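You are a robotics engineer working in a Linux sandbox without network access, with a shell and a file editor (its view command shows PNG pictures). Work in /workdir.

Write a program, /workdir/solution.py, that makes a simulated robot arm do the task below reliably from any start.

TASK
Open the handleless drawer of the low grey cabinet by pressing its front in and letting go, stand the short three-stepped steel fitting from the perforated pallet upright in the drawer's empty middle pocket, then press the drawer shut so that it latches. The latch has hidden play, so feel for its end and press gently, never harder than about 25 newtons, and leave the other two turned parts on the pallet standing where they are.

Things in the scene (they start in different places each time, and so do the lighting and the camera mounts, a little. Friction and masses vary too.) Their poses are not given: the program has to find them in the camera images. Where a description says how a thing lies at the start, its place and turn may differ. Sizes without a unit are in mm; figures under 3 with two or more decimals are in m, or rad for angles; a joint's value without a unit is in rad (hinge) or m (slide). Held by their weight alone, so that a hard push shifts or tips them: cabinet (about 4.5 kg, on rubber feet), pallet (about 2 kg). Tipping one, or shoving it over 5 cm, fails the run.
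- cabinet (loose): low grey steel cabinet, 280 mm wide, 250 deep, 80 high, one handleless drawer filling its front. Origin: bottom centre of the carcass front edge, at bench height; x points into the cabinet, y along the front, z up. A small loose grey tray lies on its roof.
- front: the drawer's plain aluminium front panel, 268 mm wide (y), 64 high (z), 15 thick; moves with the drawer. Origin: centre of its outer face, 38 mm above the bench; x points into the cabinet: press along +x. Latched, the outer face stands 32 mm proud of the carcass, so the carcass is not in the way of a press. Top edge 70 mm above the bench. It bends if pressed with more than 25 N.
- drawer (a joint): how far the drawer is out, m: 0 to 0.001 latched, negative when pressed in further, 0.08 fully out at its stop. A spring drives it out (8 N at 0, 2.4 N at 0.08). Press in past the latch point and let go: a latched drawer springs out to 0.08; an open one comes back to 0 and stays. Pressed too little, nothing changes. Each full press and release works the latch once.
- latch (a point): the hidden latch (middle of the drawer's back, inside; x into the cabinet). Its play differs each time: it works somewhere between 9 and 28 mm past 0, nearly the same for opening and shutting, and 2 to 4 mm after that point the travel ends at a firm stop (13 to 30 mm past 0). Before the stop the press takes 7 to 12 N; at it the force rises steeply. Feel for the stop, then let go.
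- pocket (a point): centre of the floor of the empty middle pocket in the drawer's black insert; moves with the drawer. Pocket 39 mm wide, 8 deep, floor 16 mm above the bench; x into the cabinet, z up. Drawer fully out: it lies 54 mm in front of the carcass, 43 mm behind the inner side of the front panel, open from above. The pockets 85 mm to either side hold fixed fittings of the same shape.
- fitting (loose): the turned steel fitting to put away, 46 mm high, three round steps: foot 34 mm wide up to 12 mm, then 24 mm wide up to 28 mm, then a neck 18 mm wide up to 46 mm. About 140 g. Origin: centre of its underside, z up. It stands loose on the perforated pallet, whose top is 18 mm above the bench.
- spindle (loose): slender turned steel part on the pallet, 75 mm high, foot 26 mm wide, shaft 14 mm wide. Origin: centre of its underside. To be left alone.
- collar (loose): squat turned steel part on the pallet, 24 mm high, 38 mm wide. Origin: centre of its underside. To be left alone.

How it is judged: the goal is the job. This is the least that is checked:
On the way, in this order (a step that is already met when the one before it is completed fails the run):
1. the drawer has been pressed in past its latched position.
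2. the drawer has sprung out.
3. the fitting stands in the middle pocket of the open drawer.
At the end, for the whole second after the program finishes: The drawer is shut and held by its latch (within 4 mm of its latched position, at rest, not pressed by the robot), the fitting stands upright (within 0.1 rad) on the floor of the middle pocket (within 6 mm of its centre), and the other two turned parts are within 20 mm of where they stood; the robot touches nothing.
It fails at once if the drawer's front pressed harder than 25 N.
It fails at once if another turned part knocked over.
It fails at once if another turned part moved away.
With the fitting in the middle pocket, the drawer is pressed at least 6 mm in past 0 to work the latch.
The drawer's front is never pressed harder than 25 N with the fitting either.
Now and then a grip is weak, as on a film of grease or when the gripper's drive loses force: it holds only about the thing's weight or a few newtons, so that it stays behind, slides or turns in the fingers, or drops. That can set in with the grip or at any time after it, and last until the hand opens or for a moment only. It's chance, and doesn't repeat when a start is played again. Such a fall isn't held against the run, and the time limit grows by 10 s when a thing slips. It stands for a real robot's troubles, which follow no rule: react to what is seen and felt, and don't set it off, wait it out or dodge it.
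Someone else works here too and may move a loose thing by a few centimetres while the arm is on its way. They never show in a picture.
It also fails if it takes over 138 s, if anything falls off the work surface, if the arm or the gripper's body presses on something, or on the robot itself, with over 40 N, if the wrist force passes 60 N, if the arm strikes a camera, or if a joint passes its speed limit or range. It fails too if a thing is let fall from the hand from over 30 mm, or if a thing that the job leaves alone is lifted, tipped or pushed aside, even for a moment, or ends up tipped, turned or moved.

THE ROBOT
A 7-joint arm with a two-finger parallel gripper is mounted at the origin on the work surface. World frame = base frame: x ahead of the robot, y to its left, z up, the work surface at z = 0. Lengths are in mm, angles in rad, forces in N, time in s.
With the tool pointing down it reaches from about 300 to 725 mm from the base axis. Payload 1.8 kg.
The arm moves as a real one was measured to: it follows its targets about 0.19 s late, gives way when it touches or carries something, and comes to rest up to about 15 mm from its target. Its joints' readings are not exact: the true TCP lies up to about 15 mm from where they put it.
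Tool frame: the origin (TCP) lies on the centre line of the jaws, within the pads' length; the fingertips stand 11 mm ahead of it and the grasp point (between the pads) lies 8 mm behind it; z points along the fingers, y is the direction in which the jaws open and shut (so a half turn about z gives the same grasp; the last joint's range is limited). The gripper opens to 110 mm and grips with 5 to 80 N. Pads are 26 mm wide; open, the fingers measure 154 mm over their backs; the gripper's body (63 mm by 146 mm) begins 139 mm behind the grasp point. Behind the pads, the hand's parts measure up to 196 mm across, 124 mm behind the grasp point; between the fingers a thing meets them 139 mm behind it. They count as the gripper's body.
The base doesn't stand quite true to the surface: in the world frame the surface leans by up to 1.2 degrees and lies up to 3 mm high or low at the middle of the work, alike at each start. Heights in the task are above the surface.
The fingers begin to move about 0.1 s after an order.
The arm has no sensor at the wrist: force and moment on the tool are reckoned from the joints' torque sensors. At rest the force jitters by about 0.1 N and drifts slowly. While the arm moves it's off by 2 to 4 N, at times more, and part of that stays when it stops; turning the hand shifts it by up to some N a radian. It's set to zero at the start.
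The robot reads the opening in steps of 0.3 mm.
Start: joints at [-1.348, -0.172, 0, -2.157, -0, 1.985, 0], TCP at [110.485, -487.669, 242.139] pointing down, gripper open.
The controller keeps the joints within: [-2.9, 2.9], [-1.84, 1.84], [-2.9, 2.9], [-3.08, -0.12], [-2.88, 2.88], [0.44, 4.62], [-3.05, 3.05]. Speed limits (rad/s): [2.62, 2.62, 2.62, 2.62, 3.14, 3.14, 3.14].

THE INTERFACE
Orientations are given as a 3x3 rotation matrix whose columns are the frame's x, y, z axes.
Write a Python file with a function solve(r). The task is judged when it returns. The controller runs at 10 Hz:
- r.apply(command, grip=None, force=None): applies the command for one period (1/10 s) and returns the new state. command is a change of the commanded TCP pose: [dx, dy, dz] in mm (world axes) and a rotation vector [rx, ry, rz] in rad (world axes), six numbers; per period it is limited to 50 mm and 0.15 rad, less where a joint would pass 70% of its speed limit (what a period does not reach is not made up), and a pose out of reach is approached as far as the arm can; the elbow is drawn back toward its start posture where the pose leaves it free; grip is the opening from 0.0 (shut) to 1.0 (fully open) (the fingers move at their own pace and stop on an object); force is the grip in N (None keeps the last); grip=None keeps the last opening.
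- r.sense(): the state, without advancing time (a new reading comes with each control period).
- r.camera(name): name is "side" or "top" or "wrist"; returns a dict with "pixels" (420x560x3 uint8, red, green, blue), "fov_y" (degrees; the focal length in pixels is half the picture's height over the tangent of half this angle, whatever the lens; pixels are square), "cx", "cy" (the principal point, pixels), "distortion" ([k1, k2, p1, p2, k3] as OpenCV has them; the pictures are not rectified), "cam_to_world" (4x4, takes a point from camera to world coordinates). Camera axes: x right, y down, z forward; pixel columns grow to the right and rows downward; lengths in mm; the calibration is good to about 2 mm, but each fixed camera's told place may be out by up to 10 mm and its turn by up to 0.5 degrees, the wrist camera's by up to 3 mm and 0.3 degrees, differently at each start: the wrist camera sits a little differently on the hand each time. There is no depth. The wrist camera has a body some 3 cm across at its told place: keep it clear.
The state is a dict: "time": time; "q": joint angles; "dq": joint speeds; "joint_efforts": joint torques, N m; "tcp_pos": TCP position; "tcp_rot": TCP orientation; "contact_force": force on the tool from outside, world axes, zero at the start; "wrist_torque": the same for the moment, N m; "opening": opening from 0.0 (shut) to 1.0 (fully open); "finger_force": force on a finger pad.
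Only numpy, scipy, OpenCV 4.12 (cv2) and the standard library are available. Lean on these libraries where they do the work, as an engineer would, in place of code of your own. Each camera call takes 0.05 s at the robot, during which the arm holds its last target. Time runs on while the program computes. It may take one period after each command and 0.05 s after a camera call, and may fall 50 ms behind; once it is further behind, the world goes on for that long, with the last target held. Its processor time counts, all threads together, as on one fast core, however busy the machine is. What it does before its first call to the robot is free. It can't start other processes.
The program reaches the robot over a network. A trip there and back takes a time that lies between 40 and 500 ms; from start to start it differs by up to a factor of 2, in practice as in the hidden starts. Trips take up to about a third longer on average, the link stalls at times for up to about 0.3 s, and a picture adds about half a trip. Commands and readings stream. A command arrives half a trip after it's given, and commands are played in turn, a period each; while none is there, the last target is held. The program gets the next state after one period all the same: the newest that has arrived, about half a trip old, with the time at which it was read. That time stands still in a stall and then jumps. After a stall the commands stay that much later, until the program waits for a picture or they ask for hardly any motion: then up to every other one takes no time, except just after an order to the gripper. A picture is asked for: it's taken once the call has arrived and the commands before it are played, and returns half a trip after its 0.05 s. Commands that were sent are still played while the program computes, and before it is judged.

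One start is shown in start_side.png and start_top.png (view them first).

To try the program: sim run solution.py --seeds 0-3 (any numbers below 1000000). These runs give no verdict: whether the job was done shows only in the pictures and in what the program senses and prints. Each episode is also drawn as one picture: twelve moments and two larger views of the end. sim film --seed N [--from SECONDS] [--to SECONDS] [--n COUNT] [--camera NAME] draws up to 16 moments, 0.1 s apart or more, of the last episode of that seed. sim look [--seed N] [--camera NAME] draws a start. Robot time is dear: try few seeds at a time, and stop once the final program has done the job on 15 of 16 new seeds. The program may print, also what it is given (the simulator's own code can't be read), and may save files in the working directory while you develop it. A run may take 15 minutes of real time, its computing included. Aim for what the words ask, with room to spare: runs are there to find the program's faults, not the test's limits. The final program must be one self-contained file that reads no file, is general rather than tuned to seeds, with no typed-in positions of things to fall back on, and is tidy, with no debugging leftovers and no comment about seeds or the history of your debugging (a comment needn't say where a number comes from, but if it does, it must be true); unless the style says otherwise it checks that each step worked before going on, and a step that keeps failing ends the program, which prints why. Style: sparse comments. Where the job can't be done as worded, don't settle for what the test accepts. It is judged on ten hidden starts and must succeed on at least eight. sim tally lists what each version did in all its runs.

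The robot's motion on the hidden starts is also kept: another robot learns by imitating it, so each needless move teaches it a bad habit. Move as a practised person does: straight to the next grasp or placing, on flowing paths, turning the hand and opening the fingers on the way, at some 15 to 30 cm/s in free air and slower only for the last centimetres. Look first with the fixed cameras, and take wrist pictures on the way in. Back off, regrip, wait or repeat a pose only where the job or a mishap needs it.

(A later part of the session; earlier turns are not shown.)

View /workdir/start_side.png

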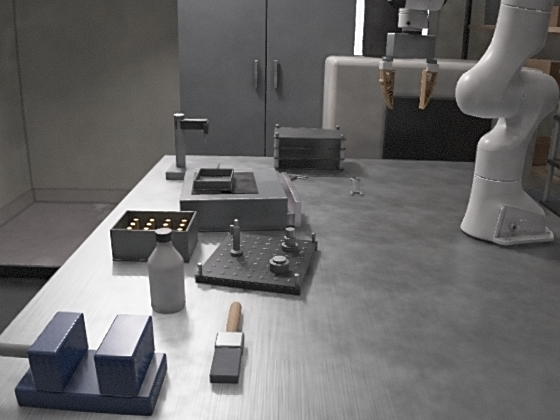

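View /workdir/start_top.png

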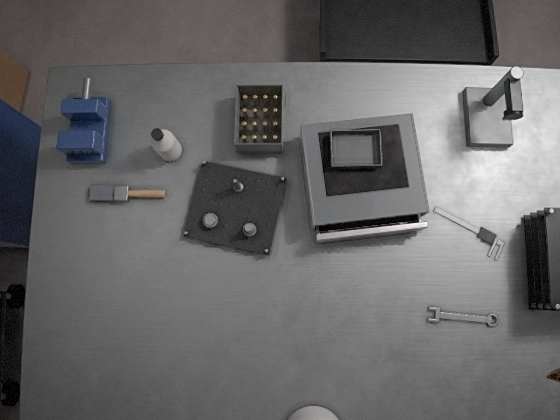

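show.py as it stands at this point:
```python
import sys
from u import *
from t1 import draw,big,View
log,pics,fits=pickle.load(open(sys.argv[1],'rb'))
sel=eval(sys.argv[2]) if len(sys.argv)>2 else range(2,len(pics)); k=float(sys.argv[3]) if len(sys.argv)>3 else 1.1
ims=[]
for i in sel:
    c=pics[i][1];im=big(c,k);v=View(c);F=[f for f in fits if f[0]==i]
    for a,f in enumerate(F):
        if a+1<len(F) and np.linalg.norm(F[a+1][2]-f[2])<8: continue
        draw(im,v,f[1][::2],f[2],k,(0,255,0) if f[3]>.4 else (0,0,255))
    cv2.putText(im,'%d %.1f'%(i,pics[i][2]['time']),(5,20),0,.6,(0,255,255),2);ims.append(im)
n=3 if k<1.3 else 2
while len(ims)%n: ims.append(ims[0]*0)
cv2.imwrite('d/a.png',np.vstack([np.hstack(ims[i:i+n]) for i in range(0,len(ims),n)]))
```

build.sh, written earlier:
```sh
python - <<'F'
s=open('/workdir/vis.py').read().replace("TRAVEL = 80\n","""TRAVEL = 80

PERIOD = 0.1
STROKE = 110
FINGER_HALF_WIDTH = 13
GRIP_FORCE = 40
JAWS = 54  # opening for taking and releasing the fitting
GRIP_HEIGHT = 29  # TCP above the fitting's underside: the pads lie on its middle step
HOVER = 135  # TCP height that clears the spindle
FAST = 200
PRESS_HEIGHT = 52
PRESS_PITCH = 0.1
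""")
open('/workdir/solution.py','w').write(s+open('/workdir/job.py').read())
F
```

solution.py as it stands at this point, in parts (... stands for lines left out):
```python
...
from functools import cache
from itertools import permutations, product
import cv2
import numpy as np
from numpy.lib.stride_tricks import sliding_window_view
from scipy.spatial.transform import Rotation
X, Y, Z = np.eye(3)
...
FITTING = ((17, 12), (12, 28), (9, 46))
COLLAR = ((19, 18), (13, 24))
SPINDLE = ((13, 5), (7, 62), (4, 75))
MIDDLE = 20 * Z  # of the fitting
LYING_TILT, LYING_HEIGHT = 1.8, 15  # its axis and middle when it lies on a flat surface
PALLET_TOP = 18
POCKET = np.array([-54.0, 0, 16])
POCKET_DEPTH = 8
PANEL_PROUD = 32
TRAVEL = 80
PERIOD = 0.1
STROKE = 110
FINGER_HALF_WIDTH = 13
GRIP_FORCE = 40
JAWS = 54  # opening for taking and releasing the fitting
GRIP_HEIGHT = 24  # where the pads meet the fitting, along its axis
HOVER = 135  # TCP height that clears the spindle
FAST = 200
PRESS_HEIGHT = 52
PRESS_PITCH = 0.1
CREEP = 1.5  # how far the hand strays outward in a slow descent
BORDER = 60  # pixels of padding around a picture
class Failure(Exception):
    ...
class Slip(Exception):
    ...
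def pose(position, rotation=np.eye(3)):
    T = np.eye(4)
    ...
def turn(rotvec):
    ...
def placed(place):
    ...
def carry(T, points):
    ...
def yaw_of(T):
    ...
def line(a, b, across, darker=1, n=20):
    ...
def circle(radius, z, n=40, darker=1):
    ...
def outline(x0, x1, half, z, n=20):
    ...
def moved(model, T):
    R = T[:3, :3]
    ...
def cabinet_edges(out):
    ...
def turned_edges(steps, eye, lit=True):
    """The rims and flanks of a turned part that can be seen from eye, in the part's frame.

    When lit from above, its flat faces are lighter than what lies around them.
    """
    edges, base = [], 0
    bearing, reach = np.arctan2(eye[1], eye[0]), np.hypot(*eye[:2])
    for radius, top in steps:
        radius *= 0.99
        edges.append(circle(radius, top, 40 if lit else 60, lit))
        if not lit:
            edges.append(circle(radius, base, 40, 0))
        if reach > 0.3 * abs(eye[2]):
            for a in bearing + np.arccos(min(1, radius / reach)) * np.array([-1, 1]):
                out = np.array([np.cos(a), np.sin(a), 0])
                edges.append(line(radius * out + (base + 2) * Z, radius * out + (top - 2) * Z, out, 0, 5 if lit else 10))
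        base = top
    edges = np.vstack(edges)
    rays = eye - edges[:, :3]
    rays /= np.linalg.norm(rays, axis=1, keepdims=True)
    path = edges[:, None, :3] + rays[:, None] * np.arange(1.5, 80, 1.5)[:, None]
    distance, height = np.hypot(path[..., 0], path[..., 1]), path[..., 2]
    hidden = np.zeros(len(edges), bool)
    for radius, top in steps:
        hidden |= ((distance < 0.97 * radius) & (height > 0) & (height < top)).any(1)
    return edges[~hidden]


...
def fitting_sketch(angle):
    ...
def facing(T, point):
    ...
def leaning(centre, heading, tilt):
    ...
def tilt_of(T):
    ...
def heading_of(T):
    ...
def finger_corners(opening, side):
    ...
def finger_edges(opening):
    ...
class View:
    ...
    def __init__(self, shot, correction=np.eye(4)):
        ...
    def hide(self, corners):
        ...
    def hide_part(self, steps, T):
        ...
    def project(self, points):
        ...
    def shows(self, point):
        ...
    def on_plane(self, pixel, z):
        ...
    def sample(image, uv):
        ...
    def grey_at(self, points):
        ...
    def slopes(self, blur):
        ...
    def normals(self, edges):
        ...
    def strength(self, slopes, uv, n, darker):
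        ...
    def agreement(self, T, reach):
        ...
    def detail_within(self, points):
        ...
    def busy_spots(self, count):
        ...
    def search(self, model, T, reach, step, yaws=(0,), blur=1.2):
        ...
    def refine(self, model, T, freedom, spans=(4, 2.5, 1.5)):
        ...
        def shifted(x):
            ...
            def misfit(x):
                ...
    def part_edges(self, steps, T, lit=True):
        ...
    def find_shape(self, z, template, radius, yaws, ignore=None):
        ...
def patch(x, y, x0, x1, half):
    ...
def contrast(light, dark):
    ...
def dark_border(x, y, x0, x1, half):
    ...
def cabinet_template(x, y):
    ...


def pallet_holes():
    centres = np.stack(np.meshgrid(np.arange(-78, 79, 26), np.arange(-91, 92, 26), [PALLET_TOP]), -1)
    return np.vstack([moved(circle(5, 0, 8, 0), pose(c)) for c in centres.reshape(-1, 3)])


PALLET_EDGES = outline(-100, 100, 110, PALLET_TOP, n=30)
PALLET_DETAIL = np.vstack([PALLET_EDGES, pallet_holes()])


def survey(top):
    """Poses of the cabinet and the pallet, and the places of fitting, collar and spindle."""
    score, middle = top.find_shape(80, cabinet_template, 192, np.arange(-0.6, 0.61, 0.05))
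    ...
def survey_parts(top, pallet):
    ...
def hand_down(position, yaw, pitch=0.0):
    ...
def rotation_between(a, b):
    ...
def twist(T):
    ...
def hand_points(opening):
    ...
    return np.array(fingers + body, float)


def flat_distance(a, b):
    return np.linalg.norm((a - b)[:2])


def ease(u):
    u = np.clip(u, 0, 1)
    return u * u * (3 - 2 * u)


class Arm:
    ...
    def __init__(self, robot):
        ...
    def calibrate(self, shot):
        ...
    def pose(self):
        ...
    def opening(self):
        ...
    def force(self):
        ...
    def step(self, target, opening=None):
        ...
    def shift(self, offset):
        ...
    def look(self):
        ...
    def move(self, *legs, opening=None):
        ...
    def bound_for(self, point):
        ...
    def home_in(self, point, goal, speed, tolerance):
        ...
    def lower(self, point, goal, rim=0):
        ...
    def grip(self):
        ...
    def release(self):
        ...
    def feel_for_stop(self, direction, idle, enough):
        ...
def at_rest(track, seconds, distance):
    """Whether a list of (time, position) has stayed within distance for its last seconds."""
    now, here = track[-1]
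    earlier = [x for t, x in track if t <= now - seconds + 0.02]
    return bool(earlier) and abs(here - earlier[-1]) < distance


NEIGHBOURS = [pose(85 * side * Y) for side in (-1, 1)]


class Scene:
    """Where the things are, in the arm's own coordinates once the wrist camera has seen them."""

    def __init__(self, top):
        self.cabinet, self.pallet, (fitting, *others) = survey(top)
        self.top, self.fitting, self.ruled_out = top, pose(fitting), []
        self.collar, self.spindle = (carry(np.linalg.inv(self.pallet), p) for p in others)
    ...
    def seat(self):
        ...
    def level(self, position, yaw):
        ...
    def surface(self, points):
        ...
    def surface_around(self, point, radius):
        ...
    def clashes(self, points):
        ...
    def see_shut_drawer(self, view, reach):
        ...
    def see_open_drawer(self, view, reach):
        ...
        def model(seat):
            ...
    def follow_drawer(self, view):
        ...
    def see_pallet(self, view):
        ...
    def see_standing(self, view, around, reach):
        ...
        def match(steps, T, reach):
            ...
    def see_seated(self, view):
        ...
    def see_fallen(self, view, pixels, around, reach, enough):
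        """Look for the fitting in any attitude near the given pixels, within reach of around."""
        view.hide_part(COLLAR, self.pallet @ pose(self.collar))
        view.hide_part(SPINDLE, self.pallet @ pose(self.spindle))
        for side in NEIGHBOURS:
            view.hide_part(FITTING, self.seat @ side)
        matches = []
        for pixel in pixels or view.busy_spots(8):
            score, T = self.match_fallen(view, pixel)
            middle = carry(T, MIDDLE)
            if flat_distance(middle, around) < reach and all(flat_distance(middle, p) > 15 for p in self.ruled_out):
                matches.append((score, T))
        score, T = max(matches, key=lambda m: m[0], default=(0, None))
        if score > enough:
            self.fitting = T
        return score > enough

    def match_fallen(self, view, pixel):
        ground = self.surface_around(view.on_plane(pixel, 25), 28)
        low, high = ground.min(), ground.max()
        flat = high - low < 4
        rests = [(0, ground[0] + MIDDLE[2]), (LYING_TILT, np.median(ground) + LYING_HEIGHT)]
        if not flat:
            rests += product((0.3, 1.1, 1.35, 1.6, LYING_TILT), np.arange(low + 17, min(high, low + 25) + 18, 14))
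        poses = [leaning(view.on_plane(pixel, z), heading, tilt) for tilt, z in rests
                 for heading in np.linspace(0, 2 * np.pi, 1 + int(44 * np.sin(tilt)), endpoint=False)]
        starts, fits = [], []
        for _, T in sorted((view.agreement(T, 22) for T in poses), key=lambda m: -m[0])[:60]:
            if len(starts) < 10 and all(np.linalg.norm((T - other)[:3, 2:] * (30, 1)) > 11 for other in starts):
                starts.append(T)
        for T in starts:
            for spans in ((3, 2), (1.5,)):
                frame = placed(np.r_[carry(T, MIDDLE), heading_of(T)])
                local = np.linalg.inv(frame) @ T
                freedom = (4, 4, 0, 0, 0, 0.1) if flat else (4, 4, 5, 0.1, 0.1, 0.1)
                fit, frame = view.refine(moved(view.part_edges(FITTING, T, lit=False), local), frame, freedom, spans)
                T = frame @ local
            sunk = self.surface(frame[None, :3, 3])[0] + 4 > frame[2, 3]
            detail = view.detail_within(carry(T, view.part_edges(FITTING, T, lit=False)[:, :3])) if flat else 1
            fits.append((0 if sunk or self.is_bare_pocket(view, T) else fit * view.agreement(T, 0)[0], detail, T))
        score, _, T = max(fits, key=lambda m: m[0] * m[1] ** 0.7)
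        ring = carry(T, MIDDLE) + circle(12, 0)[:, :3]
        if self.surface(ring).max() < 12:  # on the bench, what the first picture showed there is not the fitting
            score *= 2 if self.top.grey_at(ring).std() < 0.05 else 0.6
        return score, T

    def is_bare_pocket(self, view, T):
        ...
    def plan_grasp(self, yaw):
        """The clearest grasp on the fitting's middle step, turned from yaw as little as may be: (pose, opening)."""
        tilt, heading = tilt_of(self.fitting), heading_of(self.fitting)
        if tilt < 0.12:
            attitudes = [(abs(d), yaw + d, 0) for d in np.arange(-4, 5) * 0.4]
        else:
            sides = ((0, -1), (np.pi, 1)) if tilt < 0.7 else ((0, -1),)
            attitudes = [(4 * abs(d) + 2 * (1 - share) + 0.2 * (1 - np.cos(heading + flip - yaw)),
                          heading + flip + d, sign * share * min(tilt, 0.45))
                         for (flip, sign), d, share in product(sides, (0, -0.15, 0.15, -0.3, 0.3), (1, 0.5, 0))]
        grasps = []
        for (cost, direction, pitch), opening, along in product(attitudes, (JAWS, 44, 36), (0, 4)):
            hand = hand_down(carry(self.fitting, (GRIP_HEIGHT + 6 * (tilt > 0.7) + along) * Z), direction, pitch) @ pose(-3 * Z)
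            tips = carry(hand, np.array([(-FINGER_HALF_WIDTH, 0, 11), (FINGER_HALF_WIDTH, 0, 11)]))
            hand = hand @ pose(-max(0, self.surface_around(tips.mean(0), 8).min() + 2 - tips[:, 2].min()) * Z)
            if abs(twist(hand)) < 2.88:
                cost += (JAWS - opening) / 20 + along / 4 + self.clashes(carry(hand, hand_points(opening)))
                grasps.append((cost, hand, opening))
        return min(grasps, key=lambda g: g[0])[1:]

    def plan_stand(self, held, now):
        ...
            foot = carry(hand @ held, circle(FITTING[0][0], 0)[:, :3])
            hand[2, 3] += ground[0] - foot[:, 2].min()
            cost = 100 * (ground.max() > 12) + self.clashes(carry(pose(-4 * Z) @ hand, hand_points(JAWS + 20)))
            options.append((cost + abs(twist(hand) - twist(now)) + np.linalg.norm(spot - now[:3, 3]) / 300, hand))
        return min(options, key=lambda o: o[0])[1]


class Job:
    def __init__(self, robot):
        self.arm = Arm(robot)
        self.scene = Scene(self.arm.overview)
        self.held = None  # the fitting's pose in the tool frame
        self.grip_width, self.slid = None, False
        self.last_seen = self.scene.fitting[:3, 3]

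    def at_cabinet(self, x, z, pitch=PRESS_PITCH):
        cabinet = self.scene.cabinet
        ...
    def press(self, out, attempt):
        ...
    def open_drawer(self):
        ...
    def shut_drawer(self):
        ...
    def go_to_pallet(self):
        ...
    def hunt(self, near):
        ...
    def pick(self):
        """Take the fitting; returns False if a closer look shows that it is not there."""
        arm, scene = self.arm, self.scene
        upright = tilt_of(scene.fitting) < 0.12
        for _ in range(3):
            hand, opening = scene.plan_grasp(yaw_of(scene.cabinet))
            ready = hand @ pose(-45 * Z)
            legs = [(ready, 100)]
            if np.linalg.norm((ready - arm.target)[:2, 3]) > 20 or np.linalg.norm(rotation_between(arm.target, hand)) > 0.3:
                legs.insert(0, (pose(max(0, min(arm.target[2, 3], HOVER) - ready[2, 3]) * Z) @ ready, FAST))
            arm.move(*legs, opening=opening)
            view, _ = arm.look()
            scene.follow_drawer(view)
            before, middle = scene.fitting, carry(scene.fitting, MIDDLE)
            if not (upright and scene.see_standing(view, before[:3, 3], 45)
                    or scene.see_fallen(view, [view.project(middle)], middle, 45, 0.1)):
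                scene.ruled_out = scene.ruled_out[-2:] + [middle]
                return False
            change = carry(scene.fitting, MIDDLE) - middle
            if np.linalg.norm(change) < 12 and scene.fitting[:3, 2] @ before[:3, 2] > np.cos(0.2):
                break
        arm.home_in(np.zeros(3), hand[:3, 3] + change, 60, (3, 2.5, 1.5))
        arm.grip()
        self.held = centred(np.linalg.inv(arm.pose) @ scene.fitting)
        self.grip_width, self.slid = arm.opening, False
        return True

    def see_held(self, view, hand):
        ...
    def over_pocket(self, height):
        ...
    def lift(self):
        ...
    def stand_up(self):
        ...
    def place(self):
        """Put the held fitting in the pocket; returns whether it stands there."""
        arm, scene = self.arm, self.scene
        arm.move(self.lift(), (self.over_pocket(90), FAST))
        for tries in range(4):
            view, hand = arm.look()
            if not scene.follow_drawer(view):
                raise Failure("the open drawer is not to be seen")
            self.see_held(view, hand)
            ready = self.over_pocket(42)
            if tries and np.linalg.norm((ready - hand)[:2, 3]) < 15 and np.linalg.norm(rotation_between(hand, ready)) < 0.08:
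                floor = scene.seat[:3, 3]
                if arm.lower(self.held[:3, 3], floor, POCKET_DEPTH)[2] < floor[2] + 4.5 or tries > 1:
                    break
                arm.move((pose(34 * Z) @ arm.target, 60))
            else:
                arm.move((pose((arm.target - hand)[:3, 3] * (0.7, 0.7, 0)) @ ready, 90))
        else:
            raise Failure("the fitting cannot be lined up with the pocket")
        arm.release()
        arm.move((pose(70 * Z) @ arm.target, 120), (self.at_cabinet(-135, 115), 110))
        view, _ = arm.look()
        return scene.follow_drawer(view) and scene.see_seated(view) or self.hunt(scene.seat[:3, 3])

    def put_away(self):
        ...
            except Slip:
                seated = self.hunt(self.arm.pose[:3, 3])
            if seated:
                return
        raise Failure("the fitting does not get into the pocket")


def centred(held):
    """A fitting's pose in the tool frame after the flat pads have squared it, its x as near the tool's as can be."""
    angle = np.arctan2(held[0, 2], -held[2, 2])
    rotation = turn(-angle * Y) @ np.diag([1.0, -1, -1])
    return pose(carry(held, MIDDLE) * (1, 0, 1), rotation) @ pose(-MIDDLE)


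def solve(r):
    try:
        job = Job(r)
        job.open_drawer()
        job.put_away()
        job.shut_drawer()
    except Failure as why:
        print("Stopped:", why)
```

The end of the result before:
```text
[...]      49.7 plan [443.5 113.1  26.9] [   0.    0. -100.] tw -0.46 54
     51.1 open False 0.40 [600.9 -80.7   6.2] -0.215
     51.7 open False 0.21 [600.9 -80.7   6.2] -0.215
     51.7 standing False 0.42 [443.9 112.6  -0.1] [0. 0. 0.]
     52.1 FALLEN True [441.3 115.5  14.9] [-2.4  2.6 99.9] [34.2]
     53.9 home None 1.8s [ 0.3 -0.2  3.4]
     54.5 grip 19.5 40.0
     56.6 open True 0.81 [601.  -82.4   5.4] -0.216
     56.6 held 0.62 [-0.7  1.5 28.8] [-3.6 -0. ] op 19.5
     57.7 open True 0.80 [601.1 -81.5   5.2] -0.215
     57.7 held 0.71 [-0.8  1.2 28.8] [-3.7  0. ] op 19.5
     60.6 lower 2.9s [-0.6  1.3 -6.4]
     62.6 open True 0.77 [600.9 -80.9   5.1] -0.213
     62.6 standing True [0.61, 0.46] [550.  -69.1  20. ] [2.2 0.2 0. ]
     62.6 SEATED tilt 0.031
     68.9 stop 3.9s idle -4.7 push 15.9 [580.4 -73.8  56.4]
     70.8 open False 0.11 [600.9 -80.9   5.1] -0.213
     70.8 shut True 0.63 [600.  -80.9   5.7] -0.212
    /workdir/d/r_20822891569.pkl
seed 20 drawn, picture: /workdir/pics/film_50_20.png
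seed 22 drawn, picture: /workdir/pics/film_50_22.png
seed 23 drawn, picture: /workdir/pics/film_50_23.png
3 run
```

```bash
cd /workdir && python show.py d/r_20881481578.pkl "[7,8,11,12,13,14]" 1.1
```

View /workdir/d/a.png

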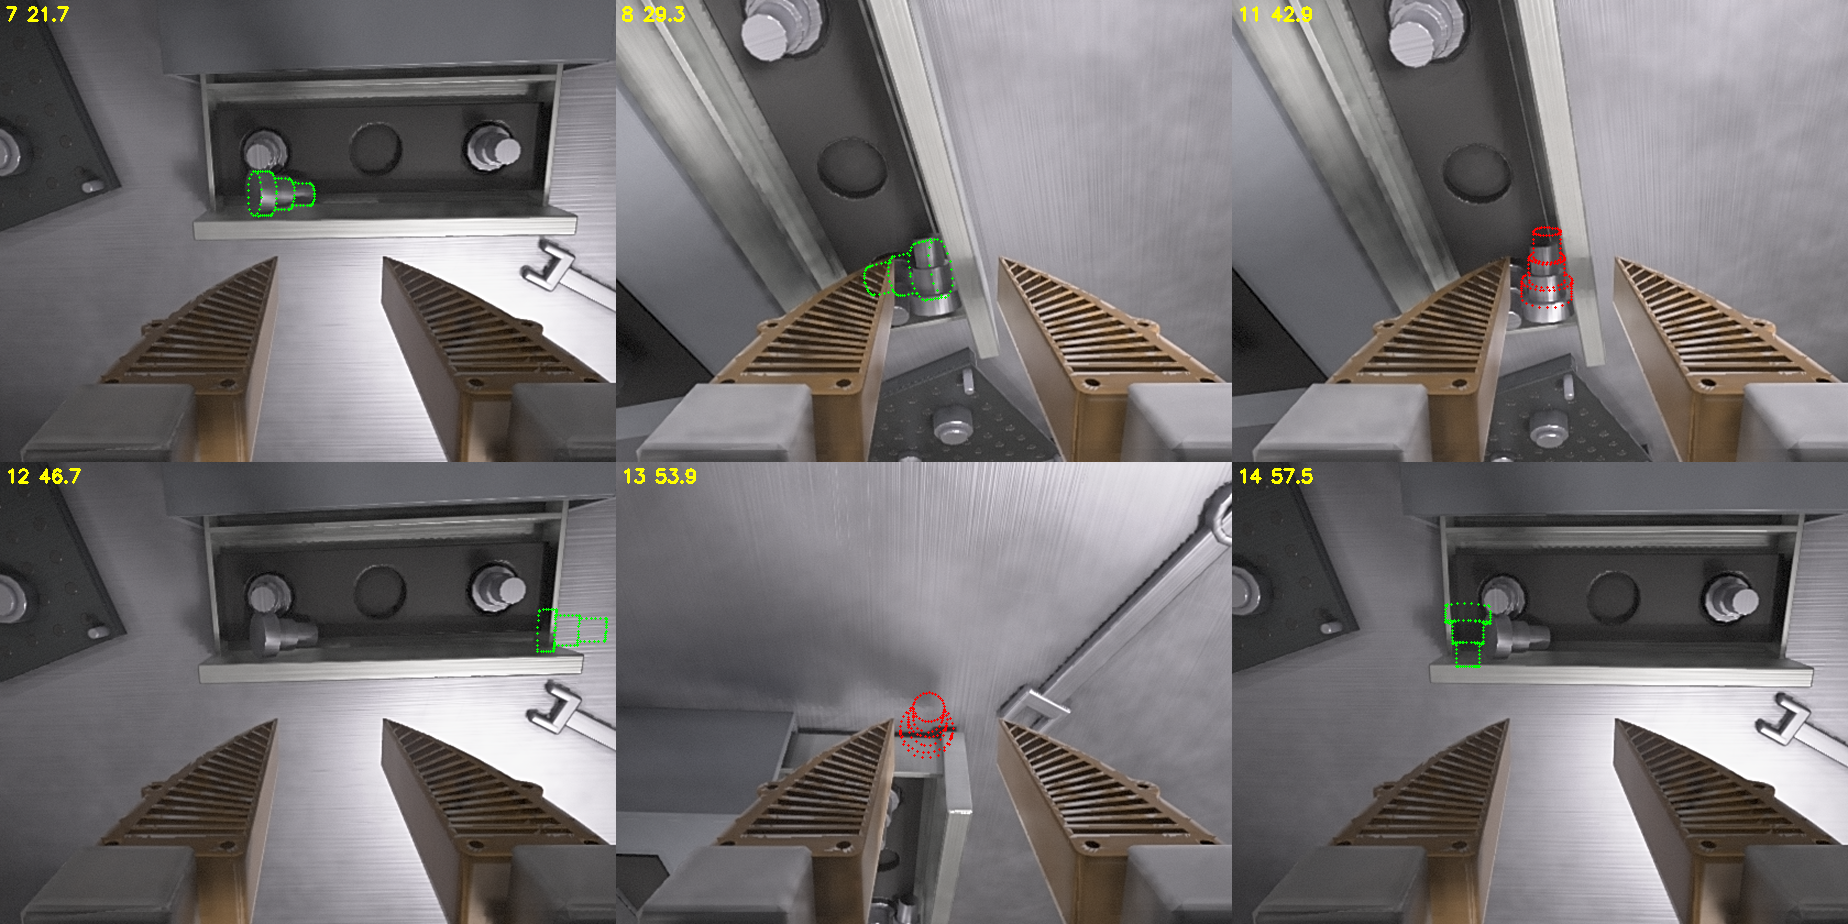

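View /workdir/start_top.png

```bash
cd /workdir && awk 'length>120{print FILENAME": "FNR": "length}' solution.py; python -m pyflakes solution.py 2>&1 | head; for n in $(grep -oP '^\s*def \K\w+' solution.py) $(grep -oP '^[A-Z_]+(?= =)' solution.py); do c=$(grep -cw $n solution.py); [ $c -lt 2 ] && echo unused $n; done; wc solution.py
```

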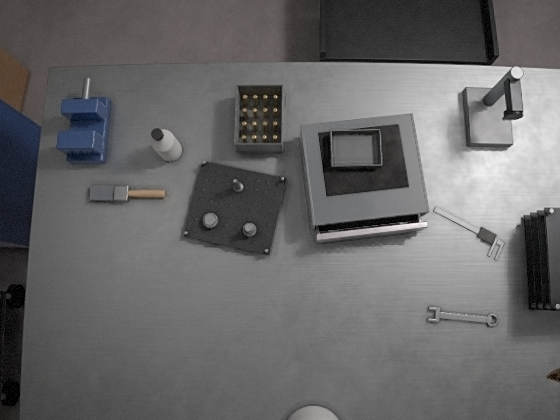

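```text
solution.py: 123: 121
solution.py: 788: 128
solution.py: 898: 124
solution.py: 962: 125
 1005  5910 47374 solution.py
```

```bash
cd /workdir && mv hook.py hook_stress.py && mv build.sh build.sh.old && python - <<'F'
s=open('solution.py').read()
def rep(a,b):
    global s
    assert s.count(a)==1,(a,s.count(a))
    s=s.replace(a,b)
rep("""                edges.append(line(radius * out + (base + 2) * Z, radius * out + (top - 2) * Z, out, 0, 5 if lit else 10))
""","""                flank = radius * out
                edges.append(line(flank + (base + 2) * Z, flank + (top - 2) * Z, out, 0, 5 if lit else 10))
""")
rep("""            hand = hand_down(carry(self.fitting, (GRIP_HEIGHT + 6 * (tilt > 0.7) + along) * Z), direction, pitch) @ pose(-3 * Z)
""","""            point = carry(self.fitting, (GRIP_HEIGHT + 6 * (tilt > 0.7) + along) * Z)
            hand = hand_down(point, direction, pitch) @ pose(-3 * Z)
""")
rep("""            if np.linalg.norm((ready - arm.target)[:2, 3]) > 20 or np.linalg.norm(rotation_between(arm.target, hand)) > 0.3:
""","""            if not is_over(arm.target, ready, 20, 0.3):
""")
rep("""            if tries and np.linalg.norm((ready - hand)[:2, 3]) < 15 and np.linalg.norm(rotation_between(hand, ready)) < 0.08:
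""","""            if tries and is_over(hand, ready, 15, 0.08):
""")
rep("""def ease(u):""","""def is_over(a, b, distance, angle):
    return flat_distance(a[:3, 3], b[:3, 3]) < distance and np.linalg.norm(rotation_between(a, b)) < angle


def ease(u):""")
i=s.index("def centred(held)");j=s.index("def solve(r)")
c=s[i:j];s=s[:i]+s[j:]
rep("class Job:\n",c+'class Job:\n    """The steps of the task, each checked before the next."""\n\n')
rep("""NEIGHBOURS = [pose(85 * side * Y) for side in (-1, 1)]


""","")
rep("""PALLET_EDGES = outline""","""NEIGHBOURS = [pose(85 * side * Y) for side in (-1, 1)]  # the fixed fittings, from the middle pocket
PALLET_EDGES = outline""")
rep('''"""Look for the fitting in any attitude near the given pixels, within reach of around."""''',
'''"""Look for the fitting in any attitude within reach of around, at pixels or wherever something shows."""''')
rep('''    def match_fallen(self, view, pixel):
''','''    def match_fallen(self, view, pixel):
        """The best of the ways in which the fitting could rest at a pixel: (score, pose)."""
''')
rep("score *= 2 if","score *= 2 if")
open('solution.py','w').write(s)
F
awk 'length>120{print FNR": "length}' solution.py; sed -n 1,48p solution.py; ls hook*; sim run dev.py --seeds 100-103 2>&1 | tail -130
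```

```text
"""Open a push-to-open drawer, stand the stepped fitting in its middle pocket and latch it again.

Lengths are in mm. A pose is a 4x4 matrix; a place is (x, y, z, yaw).
"""
from functools import cache
from itertools import permutations, product

import cv2
import numpy as np
from numpy.lib.stride_tricks import sliding_window_view
from scipy.spatial.transform import Rotation

X, Y, Z = np.eye(3)

# Turned parts as (radius, top height) of each step.
FITTING = ((17, 12), (12, 28), (9, 46))
COLLAR = ((19, 18), (13, 24))
SPINDLE = ((13, 5), (7, 62), (4, 75))
MIDDLE = 20 * Z  # of the fitting
LYING_TILT, LYING_HEIGHT = 1.8, 15  # its axis and middle when it lies on a flat surface
PALLET_TOP = 18
POCKET = np.array([-54.0, 0, 16])
POCKET_DEPTH = 8
PANEL_PROUD = 32
TRAVEL = 80

PERIOD = 0.1
STROKE = 110
FINGER_HALF_WIDTH = 13
GRIP_FORCE = 40
JAWS = 54  # opening for taking and releasing the fitting
GRIP_HEIGHT = 24  # where the pads meet the fitting, along its axis
HOVER = 135  # TCP height that clears the spindle
FAST = 200
PRESS_HEIGHT = 52
PRESS_PITCH = 0.1
CREEP = 1.5  # how far the hand strays outward in a slow descent

BORDER = 60  # pixels of padding around a picture


class Failure(Exception):
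    """The job cannot go on."""


class Slip(Exception):
    """The fitting has left the fingers."""

hook_drop.py
hook_stress.py
seed 100: ran (37.01 s, 0.41 s of it while the program computed)
  peaks (forces smoothed over 0.04 s; joint_speed as a share of its limit): {'wrist_N': 18.63, 'joint_speed': 0.29}
  printed:
      1.3 survey [ 551.7 -121.2    0. ] [498.8 168.2   0. ] [541.6 181.8  18. ] lag 6.6
      4.9 shut True 0.75 [ 555.6 -117.9    0. ] -0.247
      9.9 stop 3.8s idle 0.9 push 16.0 [ 534.8 -111.5   50.4]
     12.4 open True 0.70 [ 556.6 -118.4    2.2] -0.248
     14.7 pallet [509.1 176.7  -0.5] exp [551.6 190.3  18.1]
     14.7 standing True [0.71, 0.4] [552.8 188.   18.1] [ 1.2 -2.3  0. ]
     14.8 plan [552.3 188.4  45.1] [   0.    0. -100.] tw -0.58 54
     16.1 standing True [0.64, 0.31] [552.3 188.1  18.1] [-0.5  0.2  0. ]
     17.7 home None 1.6s [-0.9 -0.5  3.5]
     18.5 grip 19.0 40.0
     21.2 open True 0.87 [ 557.2 -119.4    2.3] -0.248
     21.2 held 0.68 [-0.6  0.4 30. ] [-3.8  0. ] op 19.0
     22.6 open True 0.85 [ 557.5 -118.     1.9] -0.247
     22.6 held 0.61 [-0.8  0.3 30. ] [-3.4 -0. ] op 19.0
     25.3 lower 2.7s [-0.4  0.1  0.7]
     27.5 open True 0.78 [ 557.1 -117.3    3.2] -0.246
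     27.5 standing True [0.58, 0.4] [ 505.1 -104.7   17.9] [ 0.6 -0.8  0. ]
     27.5 SEATED tilt 0.006
     33.3 stop 3.4s idle 0.7 push 15.6 [ 534.6 -112.2   53.5]
     35.5 open False 0.20 [ 557.1 -117.3    3.2] -0.246
     35.5 shut True 0.76 [ 557.3 -117.1    4.2] -0.247
    /workdir/d/r_20968631332.pkl
seed 101: ran (38.56 s, 0.41 s of it while the program computed)
  peaks (forces smoothed over 0.04 s; joint_speed as a share of its limit): {'wrist_N': 18.55, 'joint_speed': 0.3}
  printed:
      1.3 survey [ 591.3 -179.2    0. ] [463.  303.8   0. ] [444.1 245.6  18. ] lag 6.8
      5.0 shut True 0.54 [ 590.2 -186.8    2.7] 0.004
      9.6 stop 3.5s idle -3.1 push 15.6 [ 564.2 -183.    55.3]
     12.0 open True 0.76 [ 590.8 -188.4    4. ] 0.006
     15.0 pallet [471.  301.6  -1.7] exp [451.1 243.7  16.3]
     15.0 standing True [0.68, 0.44] [448.9 243.2  16.3] [-2.1 -0.5  0. ]
     15.1 plan [448.6 243.3  43.3] [   0.    0. -100.] tw -0.49 54
     16.5 standing True [0.69, 0.4] [448.5 244.2  16.3] [-0.4  1.   0. ]
     18.3 home None 1.8s [0.6 0.5 2.9]
     19.1 grip 19.2 40.0
     22.5 open True 0.82 [ 592.  -189.1    4.7] 0.000
     22.5 held 0.71 [-0.9 -0.9 29. ] [-4.1  0. ] op 19.0
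     23.9 open True 0.80 [ 592.2 -188.3    4.5] 0.001
     23.9 held 0.73 [-1.  -0.6 29. ] [-3.5  0. ] op 19.0
     26.7 lower 2.8s [ 1.5  1.4 -1.7]
     29.0 open True 0.76 [ 592.  -187.5    4.3] 0.007
     29.0 standing True [0.64, 0.42] [ 540.3 -187.7   19.7] [2.4 0.1 0. ]
     29.0 SEATED tilt 0.012
     34.8 stop 3.4s idle -2.0 push 15.7 [ 564.2 -188.8   56.1]
     37.0 open False 0.18 [ 592.  -187.5    4.3] 0.007
     37.0 shut True 0.59 [ 591.1 -187.3    4.3] 0.002
    /workdir/d/r_20965481950.pkl
seed 102: ran (39.45 s, 0.45 s of it while the program computed)
  peaks (forces smoothed over 0.04 s; joint_speed as a share of its limit): {'wrist_N': 18.56, 'joint_speed': 0.31}
  printed:
      1.3 survey [ 468.5 -182.7    0. ] [521.5 267.4   0. ] [473.4 312.5  18. ] lag 6.6
      4.5 shut True 0.74 [ 458.5 -196.9    0.4] -0.127
      9.6 stop 3.9s idle 0.6 push 15.8 [ 440.8 -191.9   49.3]
     12.0 open True 0.73 [ 458.9 -197.7   -1.3] -0.130
     15.4 pallet [521.9 254.9  -1.4] exp [474.2 301.1  15.2]
     15.4 standing True [0.76, 0.33] [472.8 300.4  15.2] [-1.4 -0.6  0. ]
     15.5 plan [472.3 300.6  42.2] [   0.    0. -100.] tw -0.70 54
     16.8 standing True [0.77, 0.34] [472.4 300.9  15.2] [-0.4  0.5  0. ]
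     18.6 home None 1.8s [ 1.2 -0.6  3.3]
     19.4 grip 19.2 40.0
     22.9 open True 0.81 [ 460.2 -198.2   -0.8] -0.131
     22.9 held 0.67 [-3.   0.8 29.1] [-2.8  0. ] op 19.2
     24.3 open True 0.78 [ 460.5 -197.1   -1.2] -0.130
     24.3 held 0.62 [-3.   0.9 29.1] [-3.  0.] op 19.2
     27.0 lower 2.7s [-0.1  0.4  1.5]
     29.3 open True 0.75 [ 460.5 -196.9   -0.4] -0.128
     29.3 standing True [0.62, 0.33] [ 407.6 -190.8   14.5] [ 0.9 -0.9 -0. ]
     29.3 SEATED tilt 0.021
     35.8 stop 4.1s idle 0.6 push 15.8 [ 440.3 -197.    48.6]
     37.9 open False 0.21 [ 460.5 -196.9   -0.4] -0.128
     37.9 shut True 0.82 [ 460.  -196.8   -1.6] -0.126
    /workdir/d/r_20966923613.pkl
seed 103: ran (35.81 s, 0.44 s of it while the program computed)
  peaks (forces smoothed over 0.04 s; joint_speed as a share of its limit): {'wrist_N': 18.18, 'joint_speed': 0.26}
  printed:
      0.8 survey [ 561.  -140.9    0. ] [549.1 211.    0. ] [497.9 175.7  18. ] lag 4.8
      4.1 shut True 0.68 [ 562.1 -166.2    1.8] 0.119
      9.4 stop 4.1s idle -1.1 push 15.8 [ 547.4 -163.9   52.8]
     11.6 open True 0.77 [ 562.4 -167.9    1.2] 0.120
     14.0 pallet [556.1 188.6  -0.7] exp [504.1 154.4  17.3]
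     14.0 standing True [0.61, 0.39] [503.5 152.6  17.3] [-0.6 -1.8  0. ]
     14.0 plan [503.3 152.8  44.3] [   0.    0. -100.] tw -0.17 54
     15.2 standing True [0.62, 0.33] [503.6 153.6  17.3] [0.1 1.  0. ]
     17.1 home None 1.9s [ 1.  -0.8  3.3]
     17.7 grip 19.2 40.0
     20.2 open True 0.79 [ 563.5 -167.8    2.6] 0.119
     20.2 held 0.74 [-0.2 -0.1 28. ] [-2.  0.] op 19.2
     21.3 open True 0.76 [ 563.8 -167.     2.2] 0.120
     21.3 held 0.61 [-0.2 -0.1 28. ] [-1.8  0. ] op 19.2
     23.9 lower 2.6s [-0.2  0.7 -0.3]
     25.8 open True 0.81 [ 563.4 -167.     1.4] 0.123
     25.8 standing True [0.66, 0.42] [ 510.5 -173.8   17.1] [ 0.8 -0.3  0. ]
     25.8 SEATED tilt 0.028
     32.4 stop 4.2s idle -1.7 push 15.9 [ 548.2 -168.7   52.3]
     34.4 open False 0.15 [ 563.4 -167.     1.4] 0.123
     34.4 shut True 0.69 [ 562.8 -167.     2.5] 0.119
    /workdir/d/r_20964475984.pkl
seed 100 drawn, picture: /workdir/pics/film_54_100.png
seed 101 drawn, picture: /workdir/pics/film_54_101.png
seed 102 drawn, picture: /workdir/pics/film_54_102.png
seed 103 drawn, picture: /workdir/pics/film_54_103.png
4 run
```

View /workdir/pics/film_54_102.png

```bash
cd /workdir && sim run solution.py --seeds 104-107 2>&1 | tail -40
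```

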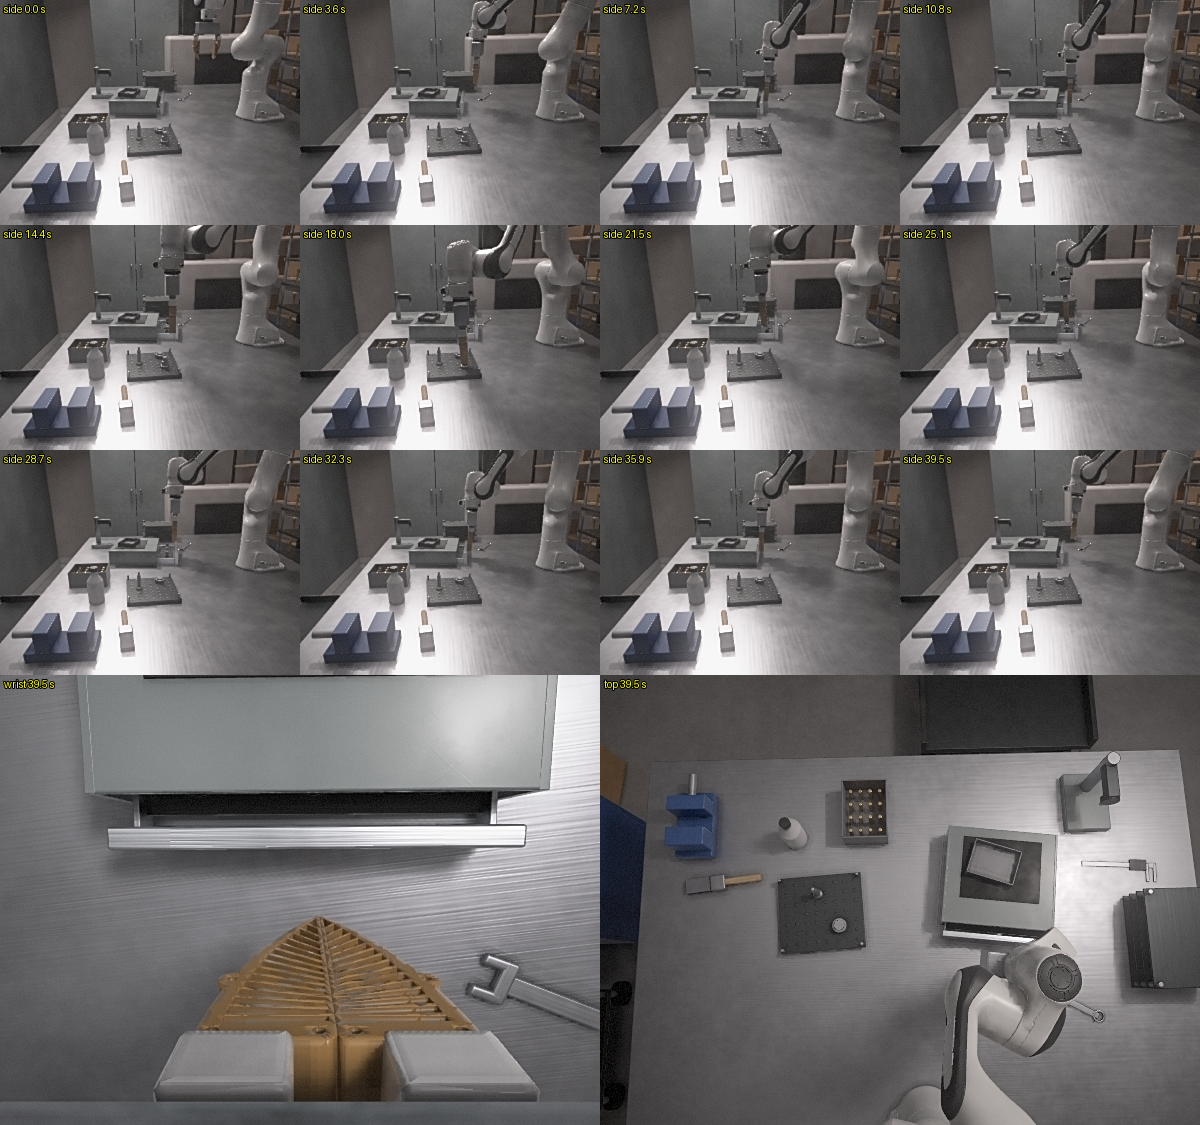

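```text
seed 104: ran (37.35 s, 0.55 s of it while the program computed)
  peaks (forces smoothed over 0.04 s; joint_speed as a share of its limit): {'wrist_N': 17.55, 'joint_speed': 0.29}
seed 105: ran (36.15 s, 0.65 s of it while the program computed)
  peaks (forces smoothed over 0.04 s; joint_speed as a share of its limit): {'wrist_N': 18.04, 'joint_speed': 0.29}
seed 106: ran (40.58 s, 0.57 s of it while the program computed)
  peaks (forces smoothed over 0.04 s; joint_speed as a share of its limit): {'wrist_N': 18.74, 'joint_speed': 0.31}
seed 107: ran (36.31 s, 0.52 s of it while the program computed)
  peaks (forces smoothed over 0.04 s; joint_speed as a share of its limit): {'wrist_N': 17.3, 'joint_speed': 0.28}
seed 104 drawn, picture: /workdir/pics/film_58_104.png
seed 105 drawn, picture: /workdir/pics/film_58_105.png
seed 106 drawn, picture: /workdir/pics/film_58_106.png
seed 107 drawn, picture: /workdir/pics/film_58_107.png
4 run
```

```bash
cd /workdir && sim run solution.py --seeds 108-111 2>&1 | tail -40
```

```text
seed 108: ran (35.73 s, 0.62 s of it while the program computed)
  peaks (forces smoothed over 0.04 s; joint_speed as a share of its limit): {'wrist_N': 17.07, 'joint_speed': 0.28}
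seed 109: ran (41.55 s, 0.5 s of it while the program computed)
  peaks (forces smoothed over 0.04 s; joint_speed as a share of its limit): {'wrist_N': 19.53, 'joint_speed': 0.31}
seed 110: ran (37.38 s, 0.47 s of it while the program computed)
  peaks (forces smoothed over 0.04 s; joint_speed as a share of its limit): {'wrist_N': 16.69, 'joint_speed': 0.29}
seed 111: ran (38.23 s, 0.63 s of it while the program computed)
  peaks (forces smoothed over 0.04 s; joint_speed as a share of its limit): {'wrist_N': 18.64, 'joint_speed': 0.29}
seed 108 drawn, picture: /workdir/pics/film_62_108.png
seed 109 drawn, picture: /workdir/pics/film_62_109.png
seed 110 drawn, picture: /workdir/pics/film_62_110.png
seed 111 drawn, picture: /workdir/pics/film_62_111.png
4 run
```

```bash
cd /workdir && sim run solution.py --seeds 112-115 2>&1 | tail -40; sim tally; python - <<'F'
import cv2,glob,numpy as np
ims=[]
for s in range(100,116):
    f=sorted(glob.glob(f'pics/film_*_{s}.png'))[-1]
    im=cv2.resize(cv2.imread(f)[675:],None,fx=.42,fy=.42,interpolation=cv2.INTER_AREA);cv2.putText(im,str(s),(200,20),0,.7,(0,0,255),2);ims.append(im)
cv2.imwrite('d/a.png',np.vstack([np.hstack(ims[i:i+4]) for i in range(0,16,4)]))
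F
```

View /workdir/d/a.png

```text
seed 112: ran (36.44 s, 0.46 s of it while the program computed)
  peaks (forces smoothed over 0.04 s; joint_speed as a share of its limit): {'wrist_N': 16.58, 'joint_speed': 0.3}
seed 113: ran (38.49 s, 0.52 s of it while the program computed)
  peaks (forces smoothed over 0.04 s; joint_speed as a share of its limit): {'wrist_N': 18.34, 'joint_speed': 0.28}
seed 114: ran (36.81 s, 0.45 s of it while the program computed)
  peaks (forces smoothed over 0.04 s; joint_speed as a share of its limit): {'wrist_N': 17.97, 'joint_speed': 0.29}
seed 115: ran (38.66 s, 0.56 s of it while the program computed)
  peaks (forces smoothed over 0.04 s; joint_speed as a share of its limit): {'wrist_N': 18.65, 'joint_speed': 0.28}
seed 112 drawn, picture: /workdir/pics/film_66_112.png
seed 113 drawn, picture: /workdir/pics/film_66_113.png
seed 114 drawn, picture: /workdir/pics/film_66_114.png
seed 115 drawn, picture: /workdir/pics/film_66_115.png
4 run
version 1, cap.py: 12 runs, on seeds 0-11; peak wrist force 0 N, highest fall 0 mm, largest shift of a thing to be left alone 0 mm
version 2, e1.py: 1 runs, on seeds 1; peak wrist force 18 N, highest fall 0 mm, largest shift of a thing to be left alone 0 mm
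version 3, dev.py: 12 runs, on seeds 0-9; peak wrist force 20 N, highest fall 70 mm, largest shift of a thing to be left alone 0 mm
version 4, dev.py: 4 runs, on seeds 4-7; peak wrist force 24 N, highest fall 56 mm, largest shift of a thing to be left alone 70 mm
version 5, dev.py: 25 runs, on seeds 10-25,100-103; peak wrist force 24 N, highest fall 88 mm, largest shift of a thing to be left alone 29 mm
version 6, solution.py as it stands: 12 runs, on seeds 104-115; peak wrist force 20 N, highest fall 0 mm, largest shift of a thing to be left alone 0 mm
```

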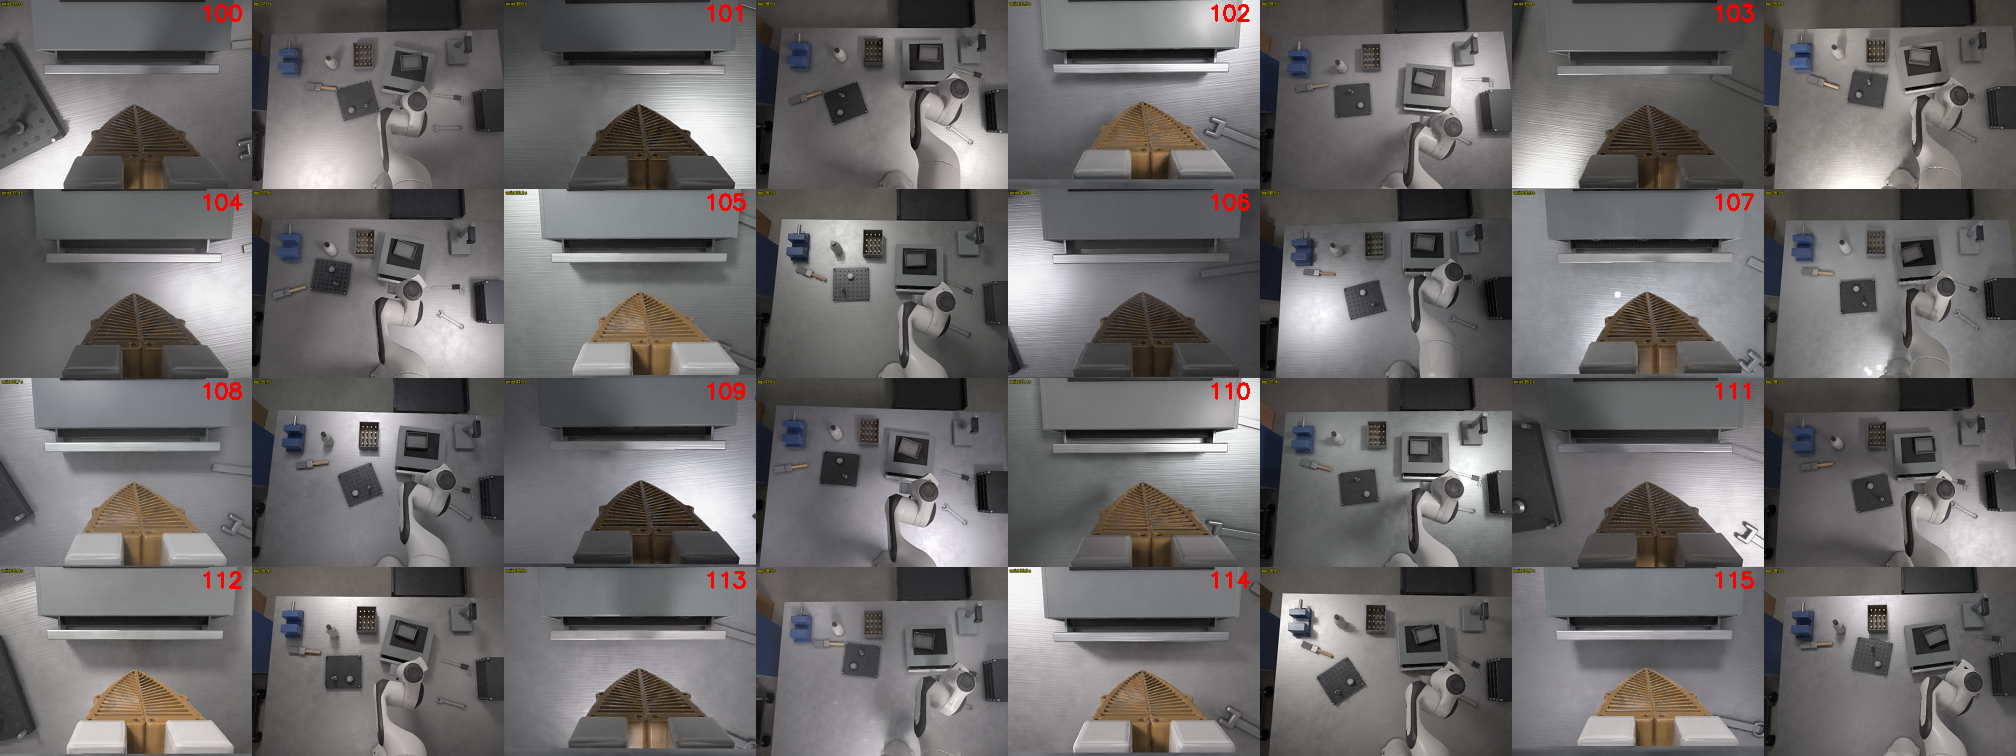

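```bash
cd /workdir && sim film --seed 109 --from 17 --to 34 --n 12 --camera wrist; grep -n "#\|print\|open(" solution.py; cp $(ls -t pics/*.png | head -1) d/a.png
```

View /workdir/d/a.png

```text
picture: /workdir/pics/part_0_109.png
15:# Turned parts as (radius, top height) of each step.
19:MIDDLE = 20 * Z  # of the fitting
20:LYING_TILT, LYING_HEIGHT = 1.8, 15  # its axis and middle when it lies on a flat surface
31:JAWS = 54  # opening for taking and releasing the fitting
32:GRIP_HEIGHT = 24  # where the pads meet the fitting, along its axis
33:HOVER = 135  # TCP height that clears the spindle
37:CREEP = 1.5  # how far the hand strays outward in a slow descent
39:BORDER = 60  # pixels of padding around a picture
72:# An edge model has one row per point: position, tangent, a direction across the edge,
73:# and whether that side is known to be the darker one (1) or not (0).
383:NEIGHBOURS = [pose(85 * side * Y) for side in (-1, 1)]  # the fixed fittings, from the middle pocket
467:        self.lag = np.clip(trip, 0.04, 0.55) / PERIOD + 2.5  # periods from a command to its reading
505:        while np.linalg.norm(((self.sent[-4] - self.target) @ self.mount)[:3, 3]) > 16:  # or the picture blurs
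769:        if self.surface(ring).max() < 12:  # on the bench, what the first picture showed there is not the fitting
829:        self.held = None  # the fitting's pose in the tool frame
1012:        print("Stopped:", why)
```

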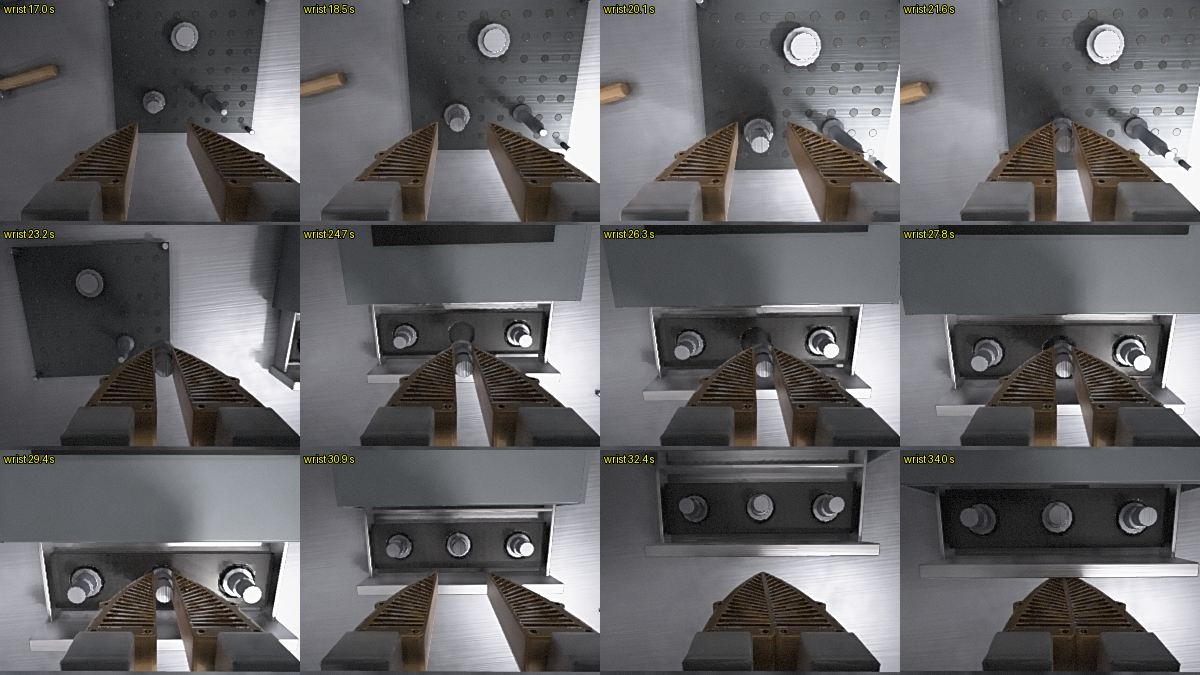

